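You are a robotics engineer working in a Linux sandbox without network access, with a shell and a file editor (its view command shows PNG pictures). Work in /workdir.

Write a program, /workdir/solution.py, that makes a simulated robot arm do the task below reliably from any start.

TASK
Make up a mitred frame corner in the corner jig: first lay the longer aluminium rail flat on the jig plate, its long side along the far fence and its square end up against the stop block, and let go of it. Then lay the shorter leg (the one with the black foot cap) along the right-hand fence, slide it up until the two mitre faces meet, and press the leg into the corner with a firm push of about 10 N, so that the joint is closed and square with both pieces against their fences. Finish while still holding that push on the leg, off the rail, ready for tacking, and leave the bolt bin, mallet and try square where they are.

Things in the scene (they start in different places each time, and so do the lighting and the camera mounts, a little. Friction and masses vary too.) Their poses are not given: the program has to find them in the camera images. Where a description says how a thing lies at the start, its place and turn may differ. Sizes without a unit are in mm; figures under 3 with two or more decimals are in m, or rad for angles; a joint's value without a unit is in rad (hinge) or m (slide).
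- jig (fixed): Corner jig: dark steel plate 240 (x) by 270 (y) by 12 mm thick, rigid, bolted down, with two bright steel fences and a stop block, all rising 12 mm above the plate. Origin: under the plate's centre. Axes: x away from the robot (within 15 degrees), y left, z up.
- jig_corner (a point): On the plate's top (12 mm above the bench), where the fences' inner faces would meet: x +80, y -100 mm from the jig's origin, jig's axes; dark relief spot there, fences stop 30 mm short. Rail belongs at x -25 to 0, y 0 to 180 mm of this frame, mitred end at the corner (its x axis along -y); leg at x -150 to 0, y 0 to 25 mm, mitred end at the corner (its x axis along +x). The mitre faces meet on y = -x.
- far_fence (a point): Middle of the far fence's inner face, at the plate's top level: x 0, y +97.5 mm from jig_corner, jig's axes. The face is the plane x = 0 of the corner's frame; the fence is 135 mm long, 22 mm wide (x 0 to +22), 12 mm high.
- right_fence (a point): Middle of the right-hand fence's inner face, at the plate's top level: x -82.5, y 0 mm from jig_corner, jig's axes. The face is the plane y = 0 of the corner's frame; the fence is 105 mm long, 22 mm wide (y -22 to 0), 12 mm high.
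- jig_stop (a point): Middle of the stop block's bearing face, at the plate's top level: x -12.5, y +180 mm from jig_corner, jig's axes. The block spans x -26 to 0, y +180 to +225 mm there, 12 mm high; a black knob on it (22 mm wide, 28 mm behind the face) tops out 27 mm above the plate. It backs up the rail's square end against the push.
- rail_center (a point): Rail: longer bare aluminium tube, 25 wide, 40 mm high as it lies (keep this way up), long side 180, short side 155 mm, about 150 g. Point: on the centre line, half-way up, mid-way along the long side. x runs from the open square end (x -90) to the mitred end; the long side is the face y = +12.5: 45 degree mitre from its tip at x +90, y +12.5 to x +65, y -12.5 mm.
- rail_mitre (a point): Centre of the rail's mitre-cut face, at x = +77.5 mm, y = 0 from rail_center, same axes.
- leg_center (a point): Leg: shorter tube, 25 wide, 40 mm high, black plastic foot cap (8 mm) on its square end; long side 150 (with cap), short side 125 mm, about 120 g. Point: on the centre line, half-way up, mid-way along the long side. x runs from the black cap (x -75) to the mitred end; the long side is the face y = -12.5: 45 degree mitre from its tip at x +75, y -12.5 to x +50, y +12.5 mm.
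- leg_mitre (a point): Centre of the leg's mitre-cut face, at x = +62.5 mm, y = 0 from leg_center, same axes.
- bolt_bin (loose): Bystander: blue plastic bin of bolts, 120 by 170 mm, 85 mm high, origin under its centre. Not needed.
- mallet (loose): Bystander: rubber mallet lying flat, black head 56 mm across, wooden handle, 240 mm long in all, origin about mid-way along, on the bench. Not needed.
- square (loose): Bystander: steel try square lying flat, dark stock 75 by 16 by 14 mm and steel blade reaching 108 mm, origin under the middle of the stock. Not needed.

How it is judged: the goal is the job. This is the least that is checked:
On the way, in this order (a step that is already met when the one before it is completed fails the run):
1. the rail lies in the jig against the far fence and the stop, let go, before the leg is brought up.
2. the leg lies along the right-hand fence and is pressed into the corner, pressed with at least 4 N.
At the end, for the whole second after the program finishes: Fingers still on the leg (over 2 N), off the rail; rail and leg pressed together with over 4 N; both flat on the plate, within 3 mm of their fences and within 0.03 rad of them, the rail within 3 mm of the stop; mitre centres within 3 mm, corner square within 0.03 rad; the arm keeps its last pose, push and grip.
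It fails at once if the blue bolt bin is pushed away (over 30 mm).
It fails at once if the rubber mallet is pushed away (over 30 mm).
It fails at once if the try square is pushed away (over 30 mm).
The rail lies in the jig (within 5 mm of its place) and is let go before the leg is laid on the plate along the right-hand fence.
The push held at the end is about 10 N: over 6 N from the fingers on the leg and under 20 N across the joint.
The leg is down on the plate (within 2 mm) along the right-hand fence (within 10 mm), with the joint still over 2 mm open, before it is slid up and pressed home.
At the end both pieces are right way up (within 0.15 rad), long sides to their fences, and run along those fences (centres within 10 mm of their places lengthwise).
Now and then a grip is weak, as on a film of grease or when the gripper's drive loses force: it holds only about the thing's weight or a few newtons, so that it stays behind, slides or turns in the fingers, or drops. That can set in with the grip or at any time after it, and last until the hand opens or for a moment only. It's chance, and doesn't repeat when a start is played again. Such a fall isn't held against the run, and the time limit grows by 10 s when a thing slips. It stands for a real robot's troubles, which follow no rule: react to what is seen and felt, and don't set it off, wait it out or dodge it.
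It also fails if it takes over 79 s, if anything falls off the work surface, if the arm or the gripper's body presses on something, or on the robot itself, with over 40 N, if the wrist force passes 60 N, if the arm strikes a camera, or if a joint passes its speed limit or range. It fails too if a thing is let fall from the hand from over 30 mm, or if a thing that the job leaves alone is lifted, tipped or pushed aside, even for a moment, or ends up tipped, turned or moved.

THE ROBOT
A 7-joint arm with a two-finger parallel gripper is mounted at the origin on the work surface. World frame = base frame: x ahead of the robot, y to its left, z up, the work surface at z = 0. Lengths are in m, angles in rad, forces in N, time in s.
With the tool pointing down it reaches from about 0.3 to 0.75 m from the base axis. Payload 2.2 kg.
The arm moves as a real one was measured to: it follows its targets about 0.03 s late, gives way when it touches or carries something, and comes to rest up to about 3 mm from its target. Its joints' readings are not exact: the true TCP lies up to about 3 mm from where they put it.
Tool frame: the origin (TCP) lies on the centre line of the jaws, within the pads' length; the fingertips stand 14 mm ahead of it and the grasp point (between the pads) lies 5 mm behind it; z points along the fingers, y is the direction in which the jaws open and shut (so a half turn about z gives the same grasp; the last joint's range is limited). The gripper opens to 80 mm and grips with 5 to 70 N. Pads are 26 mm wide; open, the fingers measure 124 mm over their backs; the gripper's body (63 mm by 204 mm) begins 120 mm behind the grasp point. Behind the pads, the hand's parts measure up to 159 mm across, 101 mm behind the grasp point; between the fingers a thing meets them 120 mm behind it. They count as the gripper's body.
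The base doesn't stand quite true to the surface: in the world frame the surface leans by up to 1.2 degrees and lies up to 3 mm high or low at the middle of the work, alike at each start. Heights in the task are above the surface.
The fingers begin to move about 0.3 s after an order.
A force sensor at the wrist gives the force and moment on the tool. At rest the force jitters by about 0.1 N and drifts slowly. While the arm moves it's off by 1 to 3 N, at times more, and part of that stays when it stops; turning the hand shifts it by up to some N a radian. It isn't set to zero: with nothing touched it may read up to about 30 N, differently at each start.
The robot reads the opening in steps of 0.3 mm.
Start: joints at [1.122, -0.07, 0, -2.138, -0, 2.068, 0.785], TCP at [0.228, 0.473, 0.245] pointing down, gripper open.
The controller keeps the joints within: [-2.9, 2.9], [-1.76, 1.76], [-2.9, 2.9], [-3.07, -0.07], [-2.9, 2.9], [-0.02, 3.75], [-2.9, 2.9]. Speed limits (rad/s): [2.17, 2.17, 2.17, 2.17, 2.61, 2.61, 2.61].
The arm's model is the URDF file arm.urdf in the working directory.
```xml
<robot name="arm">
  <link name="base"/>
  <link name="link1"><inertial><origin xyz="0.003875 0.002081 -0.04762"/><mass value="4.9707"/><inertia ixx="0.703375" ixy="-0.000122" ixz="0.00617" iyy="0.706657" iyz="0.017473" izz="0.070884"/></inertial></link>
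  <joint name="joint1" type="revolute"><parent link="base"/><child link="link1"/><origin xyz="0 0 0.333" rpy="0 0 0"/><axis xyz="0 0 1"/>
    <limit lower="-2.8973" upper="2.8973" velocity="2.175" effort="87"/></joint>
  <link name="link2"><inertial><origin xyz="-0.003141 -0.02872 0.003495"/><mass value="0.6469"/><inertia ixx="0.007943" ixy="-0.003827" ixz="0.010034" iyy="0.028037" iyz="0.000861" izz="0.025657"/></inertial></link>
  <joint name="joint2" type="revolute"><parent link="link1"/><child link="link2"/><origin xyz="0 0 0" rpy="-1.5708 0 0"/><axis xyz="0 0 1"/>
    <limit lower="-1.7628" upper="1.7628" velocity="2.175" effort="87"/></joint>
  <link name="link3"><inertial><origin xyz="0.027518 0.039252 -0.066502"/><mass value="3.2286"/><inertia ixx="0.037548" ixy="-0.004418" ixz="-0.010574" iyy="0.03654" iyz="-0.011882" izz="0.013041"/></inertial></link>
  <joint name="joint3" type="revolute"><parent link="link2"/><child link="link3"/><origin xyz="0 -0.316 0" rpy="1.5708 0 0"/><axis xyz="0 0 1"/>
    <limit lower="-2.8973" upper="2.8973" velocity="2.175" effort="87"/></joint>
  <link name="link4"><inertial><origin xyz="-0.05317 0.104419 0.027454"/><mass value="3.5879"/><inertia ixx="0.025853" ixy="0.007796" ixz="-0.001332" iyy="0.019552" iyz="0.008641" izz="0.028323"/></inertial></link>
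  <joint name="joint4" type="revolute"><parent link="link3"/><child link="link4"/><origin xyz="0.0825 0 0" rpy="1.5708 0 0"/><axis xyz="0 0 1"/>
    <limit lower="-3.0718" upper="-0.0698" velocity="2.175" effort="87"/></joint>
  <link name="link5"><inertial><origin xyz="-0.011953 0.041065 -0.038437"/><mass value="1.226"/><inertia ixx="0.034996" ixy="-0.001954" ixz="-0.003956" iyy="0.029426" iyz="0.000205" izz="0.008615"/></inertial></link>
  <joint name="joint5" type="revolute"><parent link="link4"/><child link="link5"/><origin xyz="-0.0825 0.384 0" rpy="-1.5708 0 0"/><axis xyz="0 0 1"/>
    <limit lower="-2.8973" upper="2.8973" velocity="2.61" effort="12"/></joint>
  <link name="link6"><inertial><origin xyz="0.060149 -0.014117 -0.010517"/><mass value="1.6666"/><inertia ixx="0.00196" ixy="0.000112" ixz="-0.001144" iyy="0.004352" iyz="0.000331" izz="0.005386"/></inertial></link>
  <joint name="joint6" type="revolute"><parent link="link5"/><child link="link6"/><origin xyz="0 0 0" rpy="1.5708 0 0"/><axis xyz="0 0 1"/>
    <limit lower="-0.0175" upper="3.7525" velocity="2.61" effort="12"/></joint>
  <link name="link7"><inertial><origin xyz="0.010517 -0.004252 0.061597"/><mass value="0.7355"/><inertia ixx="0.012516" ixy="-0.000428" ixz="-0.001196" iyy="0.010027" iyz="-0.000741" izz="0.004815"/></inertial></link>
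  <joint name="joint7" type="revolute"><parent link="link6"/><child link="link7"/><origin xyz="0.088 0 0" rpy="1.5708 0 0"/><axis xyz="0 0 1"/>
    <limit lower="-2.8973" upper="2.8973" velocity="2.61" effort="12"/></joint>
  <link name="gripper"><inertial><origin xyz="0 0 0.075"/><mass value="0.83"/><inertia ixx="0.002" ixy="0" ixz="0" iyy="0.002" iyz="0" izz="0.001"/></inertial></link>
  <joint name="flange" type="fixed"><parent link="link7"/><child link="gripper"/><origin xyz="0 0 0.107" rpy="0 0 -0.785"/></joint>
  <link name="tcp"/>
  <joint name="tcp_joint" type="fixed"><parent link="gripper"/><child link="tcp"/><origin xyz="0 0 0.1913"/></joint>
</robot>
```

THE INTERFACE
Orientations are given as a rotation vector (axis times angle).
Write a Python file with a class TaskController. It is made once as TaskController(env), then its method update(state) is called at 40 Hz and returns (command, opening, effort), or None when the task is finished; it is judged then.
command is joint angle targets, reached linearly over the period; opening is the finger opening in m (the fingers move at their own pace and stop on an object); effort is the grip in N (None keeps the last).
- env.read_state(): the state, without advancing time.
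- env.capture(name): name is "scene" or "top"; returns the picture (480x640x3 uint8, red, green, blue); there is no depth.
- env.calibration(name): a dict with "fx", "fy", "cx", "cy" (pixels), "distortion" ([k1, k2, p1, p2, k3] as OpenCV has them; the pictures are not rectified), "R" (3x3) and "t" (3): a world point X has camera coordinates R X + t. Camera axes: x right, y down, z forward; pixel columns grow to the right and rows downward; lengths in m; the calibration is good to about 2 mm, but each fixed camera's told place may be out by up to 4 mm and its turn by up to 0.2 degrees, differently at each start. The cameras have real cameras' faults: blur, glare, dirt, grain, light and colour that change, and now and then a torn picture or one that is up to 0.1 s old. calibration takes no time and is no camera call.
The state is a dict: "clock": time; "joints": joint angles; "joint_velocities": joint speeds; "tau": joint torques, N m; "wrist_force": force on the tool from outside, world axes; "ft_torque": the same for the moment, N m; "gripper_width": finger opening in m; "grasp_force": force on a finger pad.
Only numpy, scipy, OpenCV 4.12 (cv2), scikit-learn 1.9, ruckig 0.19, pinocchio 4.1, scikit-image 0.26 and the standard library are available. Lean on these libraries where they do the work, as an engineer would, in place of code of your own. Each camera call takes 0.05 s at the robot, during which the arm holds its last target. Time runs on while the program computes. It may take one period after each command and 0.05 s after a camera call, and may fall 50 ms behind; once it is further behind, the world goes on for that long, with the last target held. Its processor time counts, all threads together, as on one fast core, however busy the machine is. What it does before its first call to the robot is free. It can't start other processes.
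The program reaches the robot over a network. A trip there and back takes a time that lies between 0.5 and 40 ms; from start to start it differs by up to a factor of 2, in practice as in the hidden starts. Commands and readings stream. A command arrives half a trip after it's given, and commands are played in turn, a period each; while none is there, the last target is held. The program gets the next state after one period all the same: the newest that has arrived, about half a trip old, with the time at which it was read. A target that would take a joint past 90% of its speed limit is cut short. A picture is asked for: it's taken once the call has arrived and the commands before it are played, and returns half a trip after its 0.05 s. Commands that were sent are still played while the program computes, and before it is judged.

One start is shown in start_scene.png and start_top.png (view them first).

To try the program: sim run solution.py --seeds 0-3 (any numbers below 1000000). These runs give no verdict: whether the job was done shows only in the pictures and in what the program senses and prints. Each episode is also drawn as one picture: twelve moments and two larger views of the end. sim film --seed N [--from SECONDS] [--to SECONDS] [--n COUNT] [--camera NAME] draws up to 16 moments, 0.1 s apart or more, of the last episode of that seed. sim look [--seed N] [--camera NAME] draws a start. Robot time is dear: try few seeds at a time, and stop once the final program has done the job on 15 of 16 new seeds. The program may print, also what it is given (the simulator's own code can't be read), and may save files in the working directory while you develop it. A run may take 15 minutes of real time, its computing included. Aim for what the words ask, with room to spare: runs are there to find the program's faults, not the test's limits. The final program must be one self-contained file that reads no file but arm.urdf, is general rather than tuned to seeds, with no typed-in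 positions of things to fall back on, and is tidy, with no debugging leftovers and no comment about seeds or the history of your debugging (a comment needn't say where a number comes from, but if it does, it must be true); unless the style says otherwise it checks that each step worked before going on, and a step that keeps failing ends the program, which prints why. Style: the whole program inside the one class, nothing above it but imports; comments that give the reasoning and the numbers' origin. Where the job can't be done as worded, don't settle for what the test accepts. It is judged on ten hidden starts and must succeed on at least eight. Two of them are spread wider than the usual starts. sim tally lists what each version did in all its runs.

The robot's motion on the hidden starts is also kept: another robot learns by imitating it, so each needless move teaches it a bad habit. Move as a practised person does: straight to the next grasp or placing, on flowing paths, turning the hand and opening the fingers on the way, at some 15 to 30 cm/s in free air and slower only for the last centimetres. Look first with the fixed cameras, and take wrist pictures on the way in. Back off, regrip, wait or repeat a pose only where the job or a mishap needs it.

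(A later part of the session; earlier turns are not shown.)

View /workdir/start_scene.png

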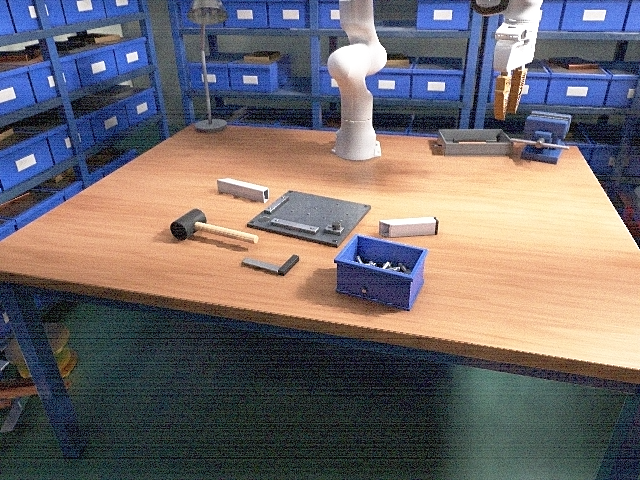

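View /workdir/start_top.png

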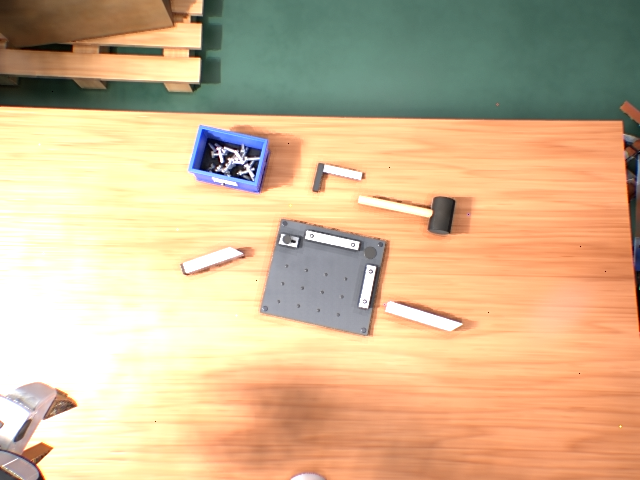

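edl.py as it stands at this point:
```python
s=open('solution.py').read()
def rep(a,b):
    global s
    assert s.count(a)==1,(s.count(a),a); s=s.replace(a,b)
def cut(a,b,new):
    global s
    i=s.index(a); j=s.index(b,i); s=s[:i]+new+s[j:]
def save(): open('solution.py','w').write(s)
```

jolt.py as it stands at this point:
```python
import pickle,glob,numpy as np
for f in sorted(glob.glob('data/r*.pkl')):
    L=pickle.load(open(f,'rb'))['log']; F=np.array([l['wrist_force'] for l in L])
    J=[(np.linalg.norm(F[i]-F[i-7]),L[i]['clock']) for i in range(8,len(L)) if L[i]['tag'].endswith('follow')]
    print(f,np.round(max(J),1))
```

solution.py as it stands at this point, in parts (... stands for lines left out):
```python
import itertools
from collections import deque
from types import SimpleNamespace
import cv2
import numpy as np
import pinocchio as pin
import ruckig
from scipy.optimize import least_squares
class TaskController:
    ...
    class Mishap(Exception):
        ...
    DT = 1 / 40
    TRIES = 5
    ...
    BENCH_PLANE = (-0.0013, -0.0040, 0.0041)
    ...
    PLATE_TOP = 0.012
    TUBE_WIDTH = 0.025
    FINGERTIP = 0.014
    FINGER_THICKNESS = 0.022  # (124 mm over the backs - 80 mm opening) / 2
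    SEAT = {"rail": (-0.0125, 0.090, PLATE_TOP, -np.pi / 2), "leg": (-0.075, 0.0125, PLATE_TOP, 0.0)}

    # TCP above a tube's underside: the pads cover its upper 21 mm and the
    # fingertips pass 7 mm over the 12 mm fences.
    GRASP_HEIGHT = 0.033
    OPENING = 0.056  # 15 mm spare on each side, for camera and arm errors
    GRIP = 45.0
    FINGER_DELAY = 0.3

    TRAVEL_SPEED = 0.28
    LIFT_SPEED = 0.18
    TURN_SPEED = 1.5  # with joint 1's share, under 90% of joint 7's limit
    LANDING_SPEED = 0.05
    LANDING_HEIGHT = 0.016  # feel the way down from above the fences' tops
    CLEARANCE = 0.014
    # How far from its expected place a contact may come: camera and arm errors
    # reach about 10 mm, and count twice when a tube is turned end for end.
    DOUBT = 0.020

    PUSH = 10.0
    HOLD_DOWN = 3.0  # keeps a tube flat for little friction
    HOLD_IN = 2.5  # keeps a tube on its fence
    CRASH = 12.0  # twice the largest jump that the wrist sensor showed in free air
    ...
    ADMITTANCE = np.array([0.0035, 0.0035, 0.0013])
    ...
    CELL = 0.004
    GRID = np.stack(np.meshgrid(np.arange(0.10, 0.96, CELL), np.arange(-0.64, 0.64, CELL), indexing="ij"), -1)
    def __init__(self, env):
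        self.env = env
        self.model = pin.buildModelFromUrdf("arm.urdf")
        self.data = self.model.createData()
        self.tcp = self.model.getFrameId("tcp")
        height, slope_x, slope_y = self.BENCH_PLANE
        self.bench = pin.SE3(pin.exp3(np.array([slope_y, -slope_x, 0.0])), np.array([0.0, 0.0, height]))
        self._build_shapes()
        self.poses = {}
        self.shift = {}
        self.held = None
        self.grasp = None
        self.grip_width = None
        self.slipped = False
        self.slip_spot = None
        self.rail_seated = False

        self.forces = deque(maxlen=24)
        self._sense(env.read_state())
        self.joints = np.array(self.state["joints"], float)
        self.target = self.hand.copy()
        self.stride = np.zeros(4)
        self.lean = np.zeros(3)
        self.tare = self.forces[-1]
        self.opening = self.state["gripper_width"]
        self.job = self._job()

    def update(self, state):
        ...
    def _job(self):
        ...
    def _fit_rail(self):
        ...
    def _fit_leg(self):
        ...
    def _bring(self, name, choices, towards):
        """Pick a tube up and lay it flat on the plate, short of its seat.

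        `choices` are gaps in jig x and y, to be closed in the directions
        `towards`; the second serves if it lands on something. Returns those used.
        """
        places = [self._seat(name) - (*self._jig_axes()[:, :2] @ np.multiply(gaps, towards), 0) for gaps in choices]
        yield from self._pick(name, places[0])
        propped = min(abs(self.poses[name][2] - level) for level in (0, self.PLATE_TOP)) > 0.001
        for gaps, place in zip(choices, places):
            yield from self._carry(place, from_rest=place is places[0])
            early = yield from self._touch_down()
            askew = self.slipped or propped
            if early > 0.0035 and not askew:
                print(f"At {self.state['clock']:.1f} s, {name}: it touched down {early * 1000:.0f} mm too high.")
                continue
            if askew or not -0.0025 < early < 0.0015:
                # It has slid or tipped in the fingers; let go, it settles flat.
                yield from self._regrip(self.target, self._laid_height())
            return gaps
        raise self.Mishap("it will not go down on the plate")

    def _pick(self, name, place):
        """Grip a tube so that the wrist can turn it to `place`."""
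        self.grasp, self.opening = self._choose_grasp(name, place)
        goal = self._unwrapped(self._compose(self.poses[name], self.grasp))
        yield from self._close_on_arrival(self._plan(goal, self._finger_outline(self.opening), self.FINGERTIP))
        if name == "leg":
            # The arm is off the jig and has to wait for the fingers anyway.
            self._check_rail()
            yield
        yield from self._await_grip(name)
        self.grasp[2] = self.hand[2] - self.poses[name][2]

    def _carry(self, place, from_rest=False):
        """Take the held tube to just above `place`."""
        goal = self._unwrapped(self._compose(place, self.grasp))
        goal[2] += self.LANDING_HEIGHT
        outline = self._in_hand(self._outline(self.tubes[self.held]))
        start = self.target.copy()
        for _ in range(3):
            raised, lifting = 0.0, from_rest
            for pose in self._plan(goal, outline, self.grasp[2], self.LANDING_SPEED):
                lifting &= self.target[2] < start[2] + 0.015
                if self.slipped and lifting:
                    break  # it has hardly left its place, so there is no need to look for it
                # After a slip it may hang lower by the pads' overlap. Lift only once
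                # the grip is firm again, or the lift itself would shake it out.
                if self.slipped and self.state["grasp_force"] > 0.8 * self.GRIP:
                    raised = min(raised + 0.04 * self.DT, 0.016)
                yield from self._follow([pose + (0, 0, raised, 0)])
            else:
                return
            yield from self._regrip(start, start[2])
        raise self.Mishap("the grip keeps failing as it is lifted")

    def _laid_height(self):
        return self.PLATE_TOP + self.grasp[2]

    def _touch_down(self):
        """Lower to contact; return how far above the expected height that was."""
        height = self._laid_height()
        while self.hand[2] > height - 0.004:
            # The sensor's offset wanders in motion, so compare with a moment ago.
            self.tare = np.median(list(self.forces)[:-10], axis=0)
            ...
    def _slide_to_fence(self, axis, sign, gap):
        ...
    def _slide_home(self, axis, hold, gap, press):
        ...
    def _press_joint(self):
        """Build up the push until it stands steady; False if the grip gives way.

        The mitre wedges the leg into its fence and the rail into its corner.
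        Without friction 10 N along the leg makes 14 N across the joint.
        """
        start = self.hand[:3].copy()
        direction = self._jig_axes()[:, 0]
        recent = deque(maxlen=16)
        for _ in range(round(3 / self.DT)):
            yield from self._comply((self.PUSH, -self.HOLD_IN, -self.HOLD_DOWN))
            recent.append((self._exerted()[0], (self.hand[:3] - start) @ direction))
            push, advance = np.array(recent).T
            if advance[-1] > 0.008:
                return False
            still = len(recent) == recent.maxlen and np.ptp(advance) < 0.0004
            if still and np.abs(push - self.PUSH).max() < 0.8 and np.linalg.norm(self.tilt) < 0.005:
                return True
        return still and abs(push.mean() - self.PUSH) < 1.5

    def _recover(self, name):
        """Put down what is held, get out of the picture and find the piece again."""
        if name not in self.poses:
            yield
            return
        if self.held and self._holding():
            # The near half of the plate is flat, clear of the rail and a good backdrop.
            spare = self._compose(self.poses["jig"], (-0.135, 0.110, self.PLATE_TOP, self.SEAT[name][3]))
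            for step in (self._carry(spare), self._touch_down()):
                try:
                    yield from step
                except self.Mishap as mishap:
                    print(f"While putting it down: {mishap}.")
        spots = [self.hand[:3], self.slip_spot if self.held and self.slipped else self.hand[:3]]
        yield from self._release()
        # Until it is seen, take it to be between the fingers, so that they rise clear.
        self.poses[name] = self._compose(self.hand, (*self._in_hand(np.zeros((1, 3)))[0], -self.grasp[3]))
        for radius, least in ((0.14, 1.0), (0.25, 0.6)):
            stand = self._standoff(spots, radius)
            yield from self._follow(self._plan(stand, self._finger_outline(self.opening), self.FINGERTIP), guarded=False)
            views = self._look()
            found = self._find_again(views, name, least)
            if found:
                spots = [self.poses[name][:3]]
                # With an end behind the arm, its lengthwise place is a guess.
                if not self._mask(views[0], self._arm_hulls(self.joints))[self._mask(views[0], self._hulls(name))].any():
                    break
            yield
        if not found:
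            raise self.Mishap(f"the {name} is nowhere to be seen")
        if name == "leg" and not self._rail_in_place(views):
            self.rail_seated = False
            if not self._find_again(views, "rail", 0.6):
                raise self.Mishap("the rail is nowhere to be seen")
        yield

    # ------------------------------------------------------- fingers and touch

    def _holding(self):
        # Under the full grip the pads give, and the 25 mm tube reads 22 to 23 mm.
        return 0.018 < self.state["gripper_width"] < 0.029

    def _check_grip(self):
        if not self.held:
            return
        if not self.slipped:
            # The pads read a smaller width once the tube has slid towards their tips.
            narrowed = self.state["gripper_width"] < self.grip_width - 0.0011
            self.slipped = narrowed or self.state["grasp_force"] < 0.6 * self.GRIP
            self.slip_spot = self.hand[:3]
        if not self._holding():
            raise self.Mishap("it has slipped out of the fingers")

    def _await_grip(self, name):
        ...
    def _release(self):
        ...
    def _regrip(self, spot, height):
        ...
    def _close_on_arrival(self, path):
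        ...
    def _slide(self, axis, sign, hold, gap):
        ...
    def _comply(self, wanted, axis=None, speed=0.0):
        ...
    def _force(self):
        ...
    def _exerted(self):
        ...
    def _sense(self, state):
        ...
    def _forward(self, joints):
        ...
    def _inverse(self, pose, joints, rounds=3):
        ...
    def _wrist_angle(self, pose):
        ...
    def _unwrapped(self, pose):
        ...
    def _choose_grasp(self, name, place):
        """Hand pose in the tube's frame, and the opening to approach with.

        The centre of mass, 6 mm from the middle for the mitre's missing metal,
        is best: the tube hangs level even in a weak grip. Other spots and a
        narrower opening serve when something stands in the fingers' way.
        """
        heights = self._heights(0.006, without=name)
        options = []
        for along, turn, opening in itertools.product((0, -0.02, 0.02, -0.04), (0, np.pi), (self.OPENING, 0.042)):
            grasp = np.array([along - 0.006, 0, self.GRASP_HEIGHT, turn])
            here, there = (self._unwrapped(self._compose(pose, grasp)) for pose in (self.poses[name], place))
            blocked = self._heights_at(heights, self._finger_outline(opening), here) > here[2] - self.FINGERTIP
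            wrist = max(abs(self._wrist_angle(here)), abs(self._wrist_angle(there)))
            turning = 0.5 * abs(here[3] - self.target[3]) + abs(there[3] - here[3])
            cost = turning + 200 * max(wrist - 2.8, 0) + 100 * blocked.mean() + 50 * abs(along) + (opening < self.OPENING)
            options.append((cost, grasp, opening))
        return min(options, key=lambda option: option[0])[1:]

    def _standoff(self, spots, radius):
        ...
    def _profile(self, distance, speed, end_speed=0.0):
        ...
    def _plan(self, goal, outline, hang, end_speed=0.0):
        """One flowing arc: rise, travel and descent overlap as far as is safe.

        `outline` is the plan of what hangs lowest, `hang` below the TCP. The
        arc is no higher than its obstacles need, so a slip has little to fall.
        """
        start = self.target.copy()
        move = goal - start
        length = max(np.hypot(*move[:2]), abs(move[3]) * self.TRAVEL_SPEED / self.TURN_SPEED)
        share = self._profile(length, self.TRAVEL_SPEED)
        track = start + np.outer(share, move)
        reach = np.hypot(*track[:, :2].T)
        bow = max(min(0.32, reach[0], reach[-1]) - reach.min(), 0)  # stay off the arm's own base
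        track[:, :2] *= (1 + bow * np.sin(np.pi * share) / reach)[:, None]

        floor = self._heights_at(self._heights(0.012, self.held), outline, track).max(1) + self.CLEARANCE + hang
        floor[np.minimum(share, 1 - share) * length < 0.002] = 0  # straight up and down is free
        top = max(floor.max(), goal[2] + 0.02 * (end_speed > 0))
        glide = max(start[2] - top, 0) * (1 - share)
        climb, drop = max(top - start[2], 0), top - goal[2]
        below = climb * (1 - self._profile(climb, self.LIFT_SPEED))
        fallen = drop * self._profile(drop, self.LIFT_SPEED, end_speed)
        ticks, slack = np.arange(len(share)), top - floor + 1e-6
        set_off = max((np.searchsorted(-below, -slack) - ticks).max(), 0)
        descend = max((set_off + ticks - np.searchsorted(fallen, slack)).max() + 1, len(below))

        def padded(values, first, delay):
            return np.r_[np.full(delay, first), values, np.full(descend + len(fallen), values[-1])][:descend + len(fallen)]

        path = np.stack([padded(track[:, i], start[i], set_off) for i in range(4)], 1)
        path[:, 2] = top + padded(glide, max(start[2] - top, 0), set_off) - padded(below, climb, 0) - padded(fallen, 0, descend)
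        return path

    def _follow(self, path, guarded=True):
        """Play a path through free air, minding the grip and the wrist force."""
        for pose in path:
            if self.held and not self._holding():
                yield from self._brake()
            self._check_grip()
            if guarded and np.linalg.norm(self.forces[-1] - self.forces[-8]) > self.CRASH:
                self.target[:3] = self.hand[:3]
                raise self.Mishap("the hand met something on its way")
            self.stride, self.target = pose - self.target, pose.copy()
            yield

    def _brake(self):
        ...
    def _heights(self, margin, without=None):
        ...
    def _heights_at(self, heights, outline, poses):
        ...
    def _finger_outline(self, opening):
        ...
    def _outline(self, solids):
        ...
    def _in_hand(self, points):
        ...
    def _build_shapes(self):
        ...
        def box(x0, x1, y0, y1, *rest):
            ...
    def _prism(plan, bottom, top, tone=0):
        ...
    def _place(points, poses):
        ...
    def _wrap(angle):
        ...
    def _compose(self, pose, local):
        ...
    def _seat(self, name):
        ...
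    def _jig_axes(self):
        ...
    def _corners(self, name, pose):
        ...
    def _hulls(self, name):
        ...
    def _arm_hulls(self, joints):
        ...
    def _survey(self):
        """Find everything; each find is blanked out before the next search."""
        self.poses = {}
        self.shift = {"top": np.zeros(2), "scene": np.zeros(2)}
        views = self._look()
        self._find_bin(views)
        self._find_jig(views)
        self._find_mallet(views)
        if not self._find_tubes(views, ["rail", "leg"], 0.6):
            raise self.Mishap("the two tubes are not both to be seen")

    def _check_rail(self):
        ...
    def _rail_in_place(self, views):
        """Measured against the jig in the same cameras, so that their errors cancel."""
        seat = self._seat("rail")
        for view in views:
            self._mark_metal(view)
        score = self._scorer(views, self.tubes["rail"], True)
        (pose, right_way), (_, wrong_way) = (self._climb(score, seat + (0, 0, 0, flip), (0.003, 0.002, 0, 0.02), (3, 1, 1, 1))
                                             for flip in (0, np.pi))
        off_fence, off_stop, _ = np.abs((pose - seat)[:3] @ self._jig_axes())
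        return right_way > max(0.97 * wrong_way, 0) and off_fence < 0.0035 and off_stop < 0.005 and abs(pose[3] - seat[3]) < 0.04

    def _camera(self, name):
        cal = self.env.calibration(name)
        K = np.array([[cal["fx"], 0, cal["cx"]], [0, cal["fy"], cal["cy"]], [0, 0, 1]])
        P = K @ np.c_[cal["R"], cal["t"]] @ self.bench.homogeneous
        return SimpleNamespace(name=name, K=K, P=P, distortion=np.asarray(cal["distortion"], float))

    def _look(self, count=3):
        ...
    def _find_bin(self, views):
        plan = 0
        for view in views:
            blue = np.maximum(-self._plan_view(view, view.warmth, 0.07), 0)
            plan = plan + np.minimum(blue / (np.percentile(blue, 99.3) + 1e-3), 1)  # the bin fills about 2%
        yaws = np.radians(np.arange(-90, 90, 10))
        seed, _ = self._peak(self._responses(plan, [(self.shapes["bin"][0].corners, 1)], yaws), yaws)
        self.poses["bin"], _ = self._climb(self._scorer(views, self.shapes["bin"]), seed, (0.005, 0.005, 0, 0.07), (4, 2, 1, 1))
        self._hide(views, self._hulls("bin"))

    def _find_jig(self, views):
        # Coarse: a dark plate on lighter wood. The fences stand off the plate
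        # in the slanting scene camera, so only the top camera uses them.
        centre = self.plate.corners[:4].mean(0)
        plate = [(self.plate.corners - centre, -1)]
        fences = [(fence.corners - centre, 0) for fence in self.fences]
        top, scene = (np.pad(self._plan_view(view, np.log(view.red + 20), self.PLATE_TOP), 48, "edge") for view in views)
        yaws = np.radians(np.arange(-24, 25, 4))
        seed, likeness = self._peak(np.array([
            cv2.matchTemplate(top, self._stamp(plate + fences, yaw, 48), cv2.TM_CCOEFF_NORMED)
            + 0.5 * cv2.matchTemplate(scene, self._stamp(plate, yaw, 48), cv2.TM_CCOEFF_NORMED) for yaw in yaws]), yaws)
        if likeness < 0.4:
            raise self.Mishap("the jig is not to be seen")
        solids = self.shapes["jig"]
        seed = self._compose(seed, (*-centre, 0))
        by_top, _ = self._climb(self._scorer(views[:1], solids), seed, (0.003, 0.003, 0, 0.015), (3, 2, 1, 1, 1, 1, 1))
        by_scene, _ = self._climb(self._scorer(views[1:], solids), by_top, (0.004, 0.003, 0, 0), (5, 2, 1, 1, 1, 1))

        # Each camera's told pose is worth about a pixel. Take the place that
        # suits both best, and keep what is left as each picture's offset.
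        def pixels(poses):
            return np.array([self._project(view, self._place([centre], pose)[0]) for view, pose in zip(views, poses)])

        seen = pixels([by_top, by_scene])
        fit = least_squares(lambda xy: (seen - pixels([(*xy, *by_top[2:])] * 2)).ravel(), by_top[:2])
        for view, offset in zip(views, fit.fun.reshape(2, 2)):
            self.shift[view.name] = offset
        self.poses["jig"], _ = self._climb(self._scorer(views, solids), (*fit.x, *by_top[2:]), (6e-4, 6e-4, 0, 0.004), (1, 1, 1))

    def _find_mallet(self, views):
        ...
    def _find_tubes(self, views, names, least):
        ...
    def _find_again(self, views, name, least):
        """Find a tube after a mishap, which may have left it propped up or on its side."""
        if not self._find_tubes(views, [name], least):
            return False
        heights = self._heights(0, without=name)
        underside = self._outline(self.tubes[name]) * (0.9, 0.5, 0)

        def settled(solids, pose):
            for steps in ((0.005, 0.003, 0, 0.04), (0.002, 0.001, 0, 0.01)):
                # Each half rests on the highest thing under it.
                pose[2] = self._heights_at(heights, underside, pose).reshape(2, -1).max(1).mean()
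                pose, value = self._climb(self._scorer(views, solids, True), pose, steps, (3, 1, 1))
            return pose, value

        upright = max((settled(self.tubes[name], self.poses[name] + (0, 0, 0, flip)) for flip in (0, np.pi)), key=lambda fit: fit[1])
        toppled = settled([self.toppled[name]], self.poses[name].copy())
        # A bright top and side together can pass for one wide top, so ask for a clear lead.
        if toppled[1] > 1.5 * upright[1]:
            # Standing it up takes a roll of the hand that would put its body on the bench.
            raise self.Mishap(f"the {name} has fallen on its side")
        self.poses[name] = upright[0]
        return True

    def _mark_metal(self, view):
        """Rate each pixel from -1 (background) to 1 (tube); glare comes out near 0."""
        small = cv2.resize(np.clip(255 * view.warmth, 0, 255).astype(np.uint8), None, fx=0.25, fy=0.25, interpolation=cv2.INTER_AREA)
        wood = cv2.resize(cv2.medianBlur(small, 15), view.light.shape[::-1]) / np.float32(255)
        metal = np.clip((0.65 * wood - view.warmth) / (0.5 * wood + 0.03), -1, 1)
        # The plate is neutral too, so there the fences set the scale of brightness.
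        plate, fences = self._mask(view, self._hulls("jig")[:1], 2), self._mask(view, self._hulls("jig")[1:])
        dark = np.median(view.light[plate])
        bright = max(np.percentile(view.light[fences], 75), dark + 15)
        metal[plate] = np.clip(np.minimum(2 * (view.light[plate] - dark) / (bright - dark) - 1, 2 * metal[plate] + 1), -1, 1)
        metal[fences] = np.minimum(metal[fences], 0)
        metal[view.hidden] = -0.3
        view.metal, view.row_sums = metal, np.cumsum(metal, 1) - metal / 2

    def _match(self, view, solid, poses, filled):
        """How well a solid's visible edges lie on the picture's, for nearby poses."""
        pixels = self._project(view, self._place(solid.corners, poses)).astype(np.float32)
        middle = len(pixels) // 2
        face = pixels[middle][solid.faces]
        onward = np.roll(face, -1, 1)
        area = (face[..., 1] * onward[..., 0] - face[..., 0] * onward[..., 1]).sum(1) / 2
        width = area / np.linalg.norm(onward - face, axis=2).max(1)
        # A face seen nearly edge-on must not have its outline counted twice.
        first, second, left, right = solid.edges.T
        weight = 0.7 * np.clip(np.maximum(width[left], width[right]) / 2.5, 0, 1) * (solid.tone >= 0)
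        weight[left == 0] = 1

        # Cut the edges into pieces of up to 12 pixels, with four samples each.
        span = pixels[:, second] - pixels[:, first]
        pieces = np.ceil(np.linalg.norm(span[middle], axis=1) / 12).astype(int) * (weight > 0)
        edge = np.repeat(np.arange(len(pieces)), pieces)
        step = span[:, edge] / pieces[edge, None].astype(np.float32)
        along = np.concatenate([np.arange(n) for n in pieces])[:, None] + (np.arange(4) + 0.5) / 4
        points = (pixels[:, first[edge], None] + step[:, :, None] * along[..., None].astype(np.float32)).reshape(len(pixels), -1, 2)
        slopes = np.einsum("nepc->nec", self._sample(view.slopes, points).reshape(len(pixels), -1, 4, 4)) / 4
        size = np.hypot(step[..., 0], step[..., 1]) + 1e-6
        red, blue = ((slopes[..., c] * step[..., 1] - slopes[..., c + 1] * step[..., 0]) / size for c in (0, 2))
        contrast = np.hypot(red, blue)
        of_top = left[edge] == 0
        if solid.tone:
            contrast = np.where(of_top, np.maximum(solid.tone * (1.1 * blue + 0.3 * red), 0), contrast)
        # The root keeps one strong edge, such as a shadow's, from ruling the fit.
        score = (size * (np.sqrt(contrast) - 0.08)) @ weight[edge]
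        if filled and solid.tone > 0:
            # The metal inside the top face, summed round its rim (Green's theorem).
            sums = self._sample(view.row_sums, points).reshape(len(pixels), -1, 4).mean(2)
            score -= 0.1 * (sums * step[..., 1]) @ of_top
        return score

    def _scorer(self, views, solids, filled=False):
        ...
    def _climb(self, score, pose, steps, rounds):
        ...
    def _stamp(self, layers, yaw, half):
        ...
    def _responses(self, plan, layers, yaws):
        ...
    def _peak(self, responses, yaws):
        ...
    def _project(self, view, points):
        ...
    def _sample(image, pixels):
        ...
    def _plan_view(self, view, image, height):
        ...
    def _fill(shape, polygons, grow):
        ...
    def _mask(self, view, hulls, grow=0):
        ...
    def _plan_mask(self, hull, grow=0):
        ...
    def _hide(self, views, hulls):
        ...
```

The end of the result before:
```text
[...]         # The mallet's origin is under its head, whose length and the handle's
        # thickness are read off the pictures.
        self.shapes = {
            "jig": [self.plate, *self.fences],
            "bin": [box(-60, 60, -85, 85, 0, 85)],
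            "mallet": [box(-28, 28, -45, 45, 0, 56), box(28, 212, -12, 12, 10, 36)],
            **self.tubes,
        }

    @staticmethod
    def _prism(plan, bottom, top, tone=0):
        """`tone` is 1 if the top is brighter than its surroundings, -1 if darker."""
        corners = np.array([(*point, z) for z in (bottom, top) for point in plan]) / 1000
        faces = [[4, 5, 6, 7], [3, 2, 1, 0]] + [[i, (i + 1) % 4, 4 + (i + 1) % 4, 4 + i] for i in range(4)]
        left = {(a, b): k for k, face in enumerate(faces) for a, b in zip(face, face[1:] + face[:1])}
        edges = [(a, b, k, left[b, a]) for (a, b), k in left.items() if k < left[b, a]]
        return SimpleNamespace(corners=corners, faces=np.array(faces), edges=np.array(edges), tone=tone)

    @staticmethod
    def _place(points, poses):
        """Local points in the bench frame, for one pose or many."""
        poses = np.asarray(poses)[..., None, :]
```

```bash
cd /workdir; cat > td.py <<'E'
import pickle,glob,numpy as np
o=[]
for f in sorted(glob.glob('data/r*.pkl')):
    L=pickle.load(open(f,'rb'))['log']; seg=[]
    for a,b in zip(L,L[1:]):
        if b['tag'].endswith('touch_down'): seg.append(((a['wrist_force']+b['wrist_force'])[2]/2-b['tare'][2],b['hand'][2]))
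        elif seg:
            s=np.array(seg); seg=[]
            if s[-1,1]<.0465 and (s[:,1]>s[-1,1]+.002).any(): o.append(s[s[:,1]>s[-1,1]+.002,0].max())
print(np.sort(o).round(1))
E
python3 td.py
cat > ed.py <<'E'
from edl import *
rep("camera and arm errors\n    # reach about 10 mm, and count twice","camera and arm errors\n    # may add up to 10 mm, and count twice")
cut("        self.poses = {}\n        self.shift = {}","        self.job =",'''        self.poses = {}  # of the things, by name
        self.shift = {}  # pixels by which each camera's calibration is out
        self.held = None  # name of the tube in the fingers
        self.grasp = None  # the hand's pose in that tube's frame
        self.grip_width = None
        self.slipped = False
        self.slip_spot = None
        self.rail_seated = False

        self.forces = deque(maxlen=24)  # the last 0.6 s
        self._sense(env.read_state())
        self.joints = np.array(self.state["joints"], float)
        self.target = self.hand.copy()
        self.stride = np.zeros(4)  # the target's last step
        self.lean = np.zeros(3)  # turn of the target that offsets the arm's give
        self.tare = self.forces[-1]
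        self.opening = self.state["gripper_width"]
''')
rep('''            askew = self.slipped or propped
''','''            # A tube that sits square in the fingers was measured to touch within 1 mm
            # of the expected height. One end on a 12 mm block makes it 6 mm or more.
            askew = self.slipped or propped
''')
rep("            if advance[-1] > 0.008:\n","            if advance[-1] > 0.008 or self._weak():\n")
rep('narrowed or self.state["grasp_force"] < 0.6 * self.GRIP','narrowed or self._weak()')
rep('if self.slipped and self.state["grasp_force"] > 0.8 * self.GRIP:','if self.slipped and not self._weak():')
rep('''    def _check_grip(self):''','''    def _weak(self):
        return self.state["grasp_force"] < 0.6 * self.GRIP

    def _check_grip(self):''')
rep('''            yield from self._follow(self._plan(stand, self._finger_outline(self.opening), self.FINGERTIP), guarded=False)
''','''            # Unguarded, since leaving a contact is itself a jump in force.
            yield from self._follow(self._plan_empty(stand), guarded=False)
''')
rep("self._close_on_arrival(self._plan(goal, self._finger_outline(self.opening), self.FINGERTIP))","self._close_on_arrival(self._plan_empty(goal))")
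rep('''    def _follow(self, path''','''    def _plan_empty(self, goal):
        return self._plan(goal, self._finger_outline(self.opening), self.FINGERTIP)

    def _follow(self, path''')
rep('''                if not self._mask(views[0], self._arm_hulls(self.joints))[self._mask(views[0], self._hulls(name))].any():
''','''                arm = self._mask(views[0], self._arm_hulls(self.joints))
                if not arm[self._mask(views[0], self._hulls(name))].any():
''')
rep('''            cost = turning + 200 * max(wrist - 2.8, 0) + 100 * blocked.mean() + 50 * abs(along) + (opening < self.OPENING)
            options.append((cost, grasp, opening))''','''            trouble = 200 * max(wrist - 2.8, 0) + 100 * blocked.mean()  # joint 7 ends at 2.9
            options.append((trouble + turning + 50 * abs(along) + (opening < self.OPENING), grasp, opening))''')
cut("        glide = max(start[2] - top, 0)","    def _plan_empty",'''        surplus, climb, drop = max(start[2] - top, 0), max(top - start[2], 0), top - goal[2]
        below = climb * (1 - self._profile(climb, self.LIFT_SPEED))
        fallen = drop * self._profile(drop, self.LIFT_SPEED, end_speed)

        # The earliest periods to set off and to start down that keep above the floor.
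        ticks, slack = np.arange(len(share)), top - floor + 1e-6
        set_off = max((np.searchsorted(-below, -slack) - ticks).max(), 0)
        descend = max((set_off + ticks - np.searchsorted(fallen, slack)).max() + 1, len(below))
        total = descend + len(fallen)

        def timed(values, first, delay):
            return np.r_[np.full(delay, first), values, np.full(total, values[-1])][:total]

        path = np.stack([timed(track[:, i], start[i], set_off) for i in range(4)], 1)
        glide = timed(surplus * (1 - share), surplus, set_off)
        path[:, 2] = top + glide - timed(below, climb, 0) - timed(fallen, 0, descend)
        return path

''')
cut("        (pose, right_way), (_, wrong_way)","    def _camera",'''        (pose, right_way), (_, wrong_way) = (
            self._climb(score, seat + (0, 0, 0, flip), (0.003, 0.002, 0, 0.02), (3, 1, 1, 1)) for flip in (0, np.pi))
        if right_way < max(0.97 * wrong_way, 0):  # a near tie, as in glare, is no evidence against it
            return False
        # The task's 3 mm, 5 mm and 0.03 rad, with a little for a pixel of 2.5 mm.
        off_fence, off_stop, _ = np.abs((pose - seat)[:3] @ self._jig_axes())
        return off_fence < 0.0035 and off_stop < 0.005 and abs(pose[3] - seat[3]) < 0.04

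''')
rep('''        self.poses["bin"], _ = self._climb(self._scorer(views, self.shapes["bin"]), seed, (0.005, 0.005, 0, 0.07), (4, 2, 1, 1))
''','''        score = self._scorer(views, self.shapes["bin"])
        self.poses["bin"], _ = self._climb(score, seed, (0.005, 0.005, 0, 0.07), (4, 2, 1, 1))
''')
rep('''(np.pad(self._plan_view(view, np.log(view.red + 20), self.PLATE_TOP), 48, "edge") for view in views)
        yaws = np.radians(np.arange(-24, 25, 4))''','''(np.pad(self._plan_view(v, np.log(v.red + 20), self.PLATE_TOP), 48, "edge") for v in views)
        yaws = np.radians(np.arange(-24, 25, 4))  # the task's 15 degrees, and some''')
rep('''        self.poses["jig"], _ = self._climb(self._scorer(views, solids), (*fit.x, *by_top[2:]), (6e-4, 6e-4, 0, 0.004), (1, 1, 1))
''','''        seed = (*fit.x, *by_top[2:])
        self.poses["jig"], _ = self._climb(self._scorer(views, solids), seed, (6e-4, 6e-4, 0, 0.004), (1, 1, 1))
''')
rep('''        upright = max((settled(self.tubes[name], self.poses[name] + (0, 0, 0, flip)) for flip in (0, np.pi)), key=lambda fit: fit[1])
''','''        upright = max((settled(self.tubes[name], self.poses[name] + (0, 0, 0, flip)) for flip in (0, np.pi)),
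                      key=lambda fit: fit[1])
''')
rep('''        small = cv2.resize(np.clip(255 * view.warmth, 0, 255).astype(np.uint8), None, fx=0.25, fy=0.25, interpolation=cv2.INTER_AREA)
''','''        # The wood's own warmth changes with the light, so take its median over 60 pixels.
        warmth = np.clip(255 * view.warmth, 0, 255).astype(np.uint8)
        small = cv2.resize(warmth, None, fx=0.25, fy=0.25, interpolation=cv2.INTER_AREA)
''')
rep('''        metal[plate] = np.clip(np.minimum(2 * (view.light[plate] - dark) / (bright - dark) - 1, 2 * metal[plate] + 1), -1, 1)
''','''        shine = 2 * (view.light[plate] - dark) / (bright - dark) - 1
        metal[plate] = np.clip(np.minimum(shine, 2 * metal[plate] + 1), -1, 1)
''')
rep('''        points = (pixels[:, first[edge], None] + step[:, :, None] * along[..., None].astype(np.float32)).reshape(len(pixels), -1, 2)
''','''        points = pixels[:, first[edge], None] + step[:, :, None] * along[..., None].astype(np.float32)
        points = points.reshape(len(pixels), -1, 2)
''')
save()
E
python3 ed.py; awk 'length>120' solution.py; python3 tv.py | cut -d' ' -f1,4- > v3.txt; cut -d' ' -f1,4- v2.txt | diff - v3.txt && echo same; python3 kin.py; sed -n 655,850p solution.py
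```

```text
[-0.   0.1  0.2  0.2  0.3  0.3  0.3  0.3  0.4  0.4  0.4  0.4  0.4  0.4
  0.5  0.5  0.5  0.5  0.5  0.5  0.5  0.5  0.6  0.6  0.6  0.6  0.6  0.6
  0.7  0.7  0.7  0.8  0.9  1.   1.2  1.3]
same
['v', 'e', 'y', 's', 'a', 'end']
[[0.606 0.    0.    0.308 0.858 0.   ]
 [0.784 0.    0.    0.368 1.043 0.   ]
 [0.809 0.    0.    0.378 1.182 0.   ]
 [0.845 0.    0.    0.381 1.383 0.   ]]
        views = self._look()
        self._find_bin(views)
        self._find_jig(views)
        self._find_mallet(views)
        if not self._find_tubes(views, ["rail", "leg"], 0.6):
            raise self.Mishap("the two tubes are not both to be seen")

    def _check_rail(self):
        # One picture each is enough to confirm; an alarm has to stand a better look.
        if not (self._rail_in_place(self._look(1)) or self._rail_in_place(self._look())):
            raise self.Mishap("the rail has not stayed in its place")

    def _rail_in_place(self, views):
        """Measured against the jig in the same cameras, so that their errors cancel."""
        seat = self._seat("rail")
        for view in views:
            self._mark_metal(view)
        score = self._scorer(views, self.tubes["rail"], True)
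        (pose, right_way), (_, wrong_way) = (
            self._climb(score, seat + (0, 0, 0, flip), (0.003, 0.002, 0, 0.02), (3, 1, 1, 1)) for flip in (0, np.pi))
        if right_way < max(0.97 * wrong_way, 0):  # a near tie, as in glare, is no evidence against it
            return False
        # The task's 3 mm, 5 mm and 0.03 rad, with a little for a pixel of 2.5 mm.
        off_fence, off_stop, _ = np.abs((pose - seat)[:3] @ self._jig_axes())
        return off_fence < 0.0035 and off_stop < 0.005 and abs(pose[3] - seat[3]) < 0.04

    def _camera(self, name):
        cal = self.env.calibration(name)
        K = np.array([[cal["fx"], 0, cal["cx"]], [0, cal["fy"], cal["cy"]], [0, 0, 1]])
        P = K @ np.c_[cal["R"], cal["t"]] @ self.bench.homogeneous
        return SimpleNamespace(name=name, K=K, P=P, distortion=np.asarray(cal["distortion"], float))

    def _look(self, count=3):
        """Both cameras' pictures, as the maps that the searches use."""
        views = []
        for name in ("top", "scene"):
            view = self._camera(name)
            # The median of three drops a torn picture and some of the grain.
            picture = np.sort([self.env.capture(name) for _ in range(count)], axis=0)[count // 2]
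            picture = cv2.undistort(picture, view.K, view.distortion).astype(np.float32)
            r, g, b = cv2.split(cv2.GaussianBlur(picture, (0, 0), 0.7))
            view.red, view.light = r, (r + g + b) / 3
            # Wood is warm, in shadow too; metal is neutral; the bin is cold.
            view.warmth = (r - b) / (np.maximum(r, b) + 10)
            level = cv2.blur(view.light, (61, 61)) + 20
            view.slopes = cv2.merge([cv2.Sobel(channel, -1, *order, scale=1 / 8) / level
                                     for channel in ((2 * r + g) / 3, (2 * b + g) / 3) for order in ((1, 0), (0, 1))])
            view.hidden = np.zeros(r.shape, bool)
            self._hide([view], self._arm_hulls(self.joints))
            for name in self.poses.keys() & {"bin", "mallet"}:
                self._hide([view], self._hulls(name))
            views.append(view)
        return views

    def _find_bin(self, views):
        plan = 0
        for view in views:
            blue = np.maximum(-self._plan_view(view, view.warmth, 0.07), 0)
            plan = plan + np.minimum(blue / (np.percentile(blue, 99.3) + 1e-3), 1)  # the bin fills about 2%
        yaws = np.radians(np.arange(-90, 90, 10))
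        seed, _ = self._peak(self._responses(plan, [(self.shapes["bin"][0].corners, 1)], yaws), yaws)
        score = self._scorer(views, self.shapes["bin"])
        self.poses["bin"], _ = self._climb(score, seed, (0.005, 0.005, 0, 0.07), (4, 2, 1, 1))
        self._hide(views, self._hulls("bin"))

    def _find_jig(self, views):
        # Coarse: a dark plate on lighter wood. The fences stand off the plate
        # in the slanting scene camera, so only the top camera uses them.
        centre = self.plate.corners[:4].mean(0)
        plate = [(self.plate.corners - centre, -1)]
        fences = [(fence.corners - centre, 0) for fence in self.fences]
        top, scene = (np.pad(self._plan_view(v, np.log(v.red + 20), self.PLATE_TOP), 48, "edge") for v in views)
        yaws = np.radians(np.arange(-24, 25, 4))  # the task's 15 degrees, and some
        seed, likeness = self._peak(np.array([
            cv2.matchTemplate(top, self._stamp(plate + fences, yaw, 48), cv2.TM_CCOEFF_NORMED)
            + 0.5 * cv2.matchTemplate(scene, self._stamp(plate, yaw, 48), cv2.TM_CCOEFF_NORMED) for yaw in yaws]), yaws)
        if likeness < 0.4:
            raise self.Mishap("the jig is not to be seen")
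        solids = self.shapes["jig"]
        seed = self._compose(seed, (*-centre, 0))
        by_top, _ = self._climb(self._scorer(views[:1], solids), seed, (0.003, 0.003, 0, 0.015), (3, 2, 1, 1, 1, 1, 1))
        by_scene, _ = self._climb(self._scorer(views[1:], solids), by_top, (0.004, 0.003, 0, 0), (5, 2, 1, 1, 1, 1))

        # Each camera's told pose is worth about a pixel. Take the place that
        # suits both best, and keep what is left as each picture's offset.
        def pixels(poses):
            return np.array([self._project(view, self._place([centre], pose)[0]) for view, pose in zip(views, poses)])

        seen = pixels([by_top, by_scene])
        fit = least_squares(lambda xy: (seen - pixels([(*xy, *by_top[2:])] * 2)).ravel(), by_top[:2])
        for view, offset in zip(views, fit.fun.reshape(2, 2)):
            self.shift[view.name] = offset
        seed = (*fit.x, *by_top[2:])
        self.poses["jig"], _ = self._climb(self._scorer(views, solids), seed, (6e-4, 6e-4, 0, 0.004), (1, 1, 1))

    def _find_mallet(self, views):
        """Found by its black head. In glare its handle would pass for a tube."""
        plan = 0
        for view in views:
            shade = np.log(cv2.medianBlur(view.red.astype(np.uint8), 61) + np.float32(20)) - np.log(view.red + 20)
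            shade[view.hidden | self._mask(view, self._hulls("jig"), 2)] = 0
            shade = np.maximum(self._plan_view(view, shade, 0.03), 0)
            plan = plan + np.minimum(shade / (np.percentile(shade, 99.7) + 1e-3), 1)
        yaws = np.radians(np.arange(0, 180, 15))
        seed, _ = self._peak(self._responses(plan, [(self.shapes["mallet"][0].corners, 1)], yaws), yaws)
        score = self._scorer(views, self.shapes["mallet"])
        fits = [self._climb(score, seed + (0, 0, 0, turn), (0.004, 0.004, 0, 0.05), (2, 1, 1))
                for turn in (-0.25, 0, 0.25, np.pi - 0.25, np.pi, np.pi + 0.25)]
        self.poses["mallet"] = max(fits, key=lambda fit: fit[1])[0]
        self._hide(views, self._hulls("mallet"))

    def _find_tubes(self, views, names, least):
        """Set the poses of the named tubes; False if they are not all there.

        A tube's strength is about 1.2 per camera that sees it clearly;
        candidates under `least` are ignored.
        """
        for view in views:
            self._mark_metal(view)
        # A tube's sides mirror the wood, but its top is always bright metal:
        # search the plane of the tops for bars that both cameras agree on.
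        ground = self.PLATE_TOP * self._plan_mask(self._hulls("jig")[0])
        plan = sum(self._plan_view(view, view.metal, ground + 0.04) for view in views)
        bar = np.array([(-1, -1, 0), (1, -1, 0), (1, 1, 0), (-1, 1, 0)])
        layers = [(bar * (0.07, 0.04, 0), -0.275), (bar * (0.07, 0.02, 0), 0), (bar * (0.07, 0.009, 0), 1)]
        yaws = np.radians(np.arange(0, 180, 10))
        responses = self._responses(plan, layers, yaws)
        reach = np.linalg.norm(self.GRID, axis=-1)
        responses[:, (reach < 0.24) | (reach > 0.82)] = 0
        for other in self.tubes.keys() - names:
            responses[:, self._plan_mask(self._corners(other, self.poses[other]), 3)] = 0

        fits = []
        for _ in range(len(names) + 1):
            seed, strength = self._peak(responses, yaws)
            if strength < least:
                break
            seed[2] = ground[tuple(np.round((seed[:2] - self.GRID[0, 0]) / self.CELL).astype(int))]
            seed, _ = self._climb(self._scorer(views, self.tubes["rail"], True), seed, (0.008, 0.003, 0, 0.05), (3,))
            responses[:, self._plan_mask(self._corners("rail", seed), 8)] = 0
            # Length, cap and mitre tell which tube it is and which way round.
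            fits.append({})
            for name in names:
                score = self._scorer(views, self.tubes[name], True)
                pose, value = max((self._climb(score, seed + (0, 0, 0, flip), (0.005, 0.001, 0, 0.015), (4, 1, 1, 1, 1))
                                   for flip in (0, np.pi)), key=lambda fit: fit[1])
                fits[-1][name] = (pose, value * strength)
        if len(fits) < len(names):
            return False
        best = max(itertools.permutations(fits, len(names)), key=lambda pick: sum(f[n][1] for f, n in zip(pick, names)))
        self.poses.update({name: fit[name][0] for fit, name in zip(best, names)})
        return True

    def _find_again(self, views, name, least):
        """Find a tube after a mishap, which may have left it propped up or on its side."""
        if not self._find_tubes(views, [name], least):
            return False
        heights = self._heights(0, without=name)
        underside = self._outline(self.tubes[name]) * (0.9, 0.5, 0)

        def settled(solids, pose):
            for steps in ((0.005, 0.003, 0, 0.04), (0.002, 0.001, 0, 0.01)):
                # Each half rests on the highest thing under it.
                pose[2] = self._heights_at(heights, underside, pose).reshape(2, -1).max(1).mean()
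                pose, value = self._climb(self._scorer(views, solids, True), pose, steps, (3, 1, 1))
            return pose, value

        upright = max((settled(self.tubes[name], self.poses[name] + (0, 0, 0, flip)) for flip in (0, np.pi)),
                      key=lambda fit: fit[1])
        toppled = settled([self.toppled[name]], self.poses[name].copy())
        # A bright top and side together can pass for one wide top, so ask for a clear lead.
        if toppled[1] > 1.5 * upright[1]:
            # Standing it up takes a roll of the hand that would put its body on the bench.
            raise self.Mishap(f"the {name} has fallen on its side")
        self.poses[name] = upright[0]
        return True

    def _mark_metal(self, view):
        """Rate each pixel from -1 (background) to 1 (tube); glare comes out near 0."""
        # The wood's own warmth changes with the light, so take its median over 60 pixels.
        warmth = np.clip(255 * view.warmth, 0, 255).astype(np.uint8)
        small = cv2.resize(warmth, None, fx=0.25, fy=0.25, interpolation=cv2.INTER_AREA)
        wood = cv2.resize(cv2.medianBlur(small, 15), view.light.shape[::-1]) / np.float32(255)
        metal = np.clip((0.65 * wood - view.warmth) / (0.5 * wood + 0.03), -1, 1)
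        # The plate is neutral too, so there the fences set the scale of brightness.
        plate, fences = self._mask(view, self._hulls("jig")[:1], 2), self._mask(view, self._hulls("jig")[1:])
        dark = np.median(view.light[plate])
        bright = max(np.percentile(view.light[fences], 75), dark + 15)
        shine = 2 * (view.light[plate] - dark) / (bright - dark) - 1
        metal[plate] = np.clip(np.minimum(shine, 2 * metal[plate] + 1), -1, 1)
        metal[fences] = np.minimum(metal[fences], 0)
        metal[view.hidden] = -0.3
        view.metal, view.row_sums = metal, np.cumsum(metal, 1) - metal / 2

    def _match(self, view, solid, poses, filled):
        """How well a solid's visible edges lie on the picture's, for nearby poses."""
```

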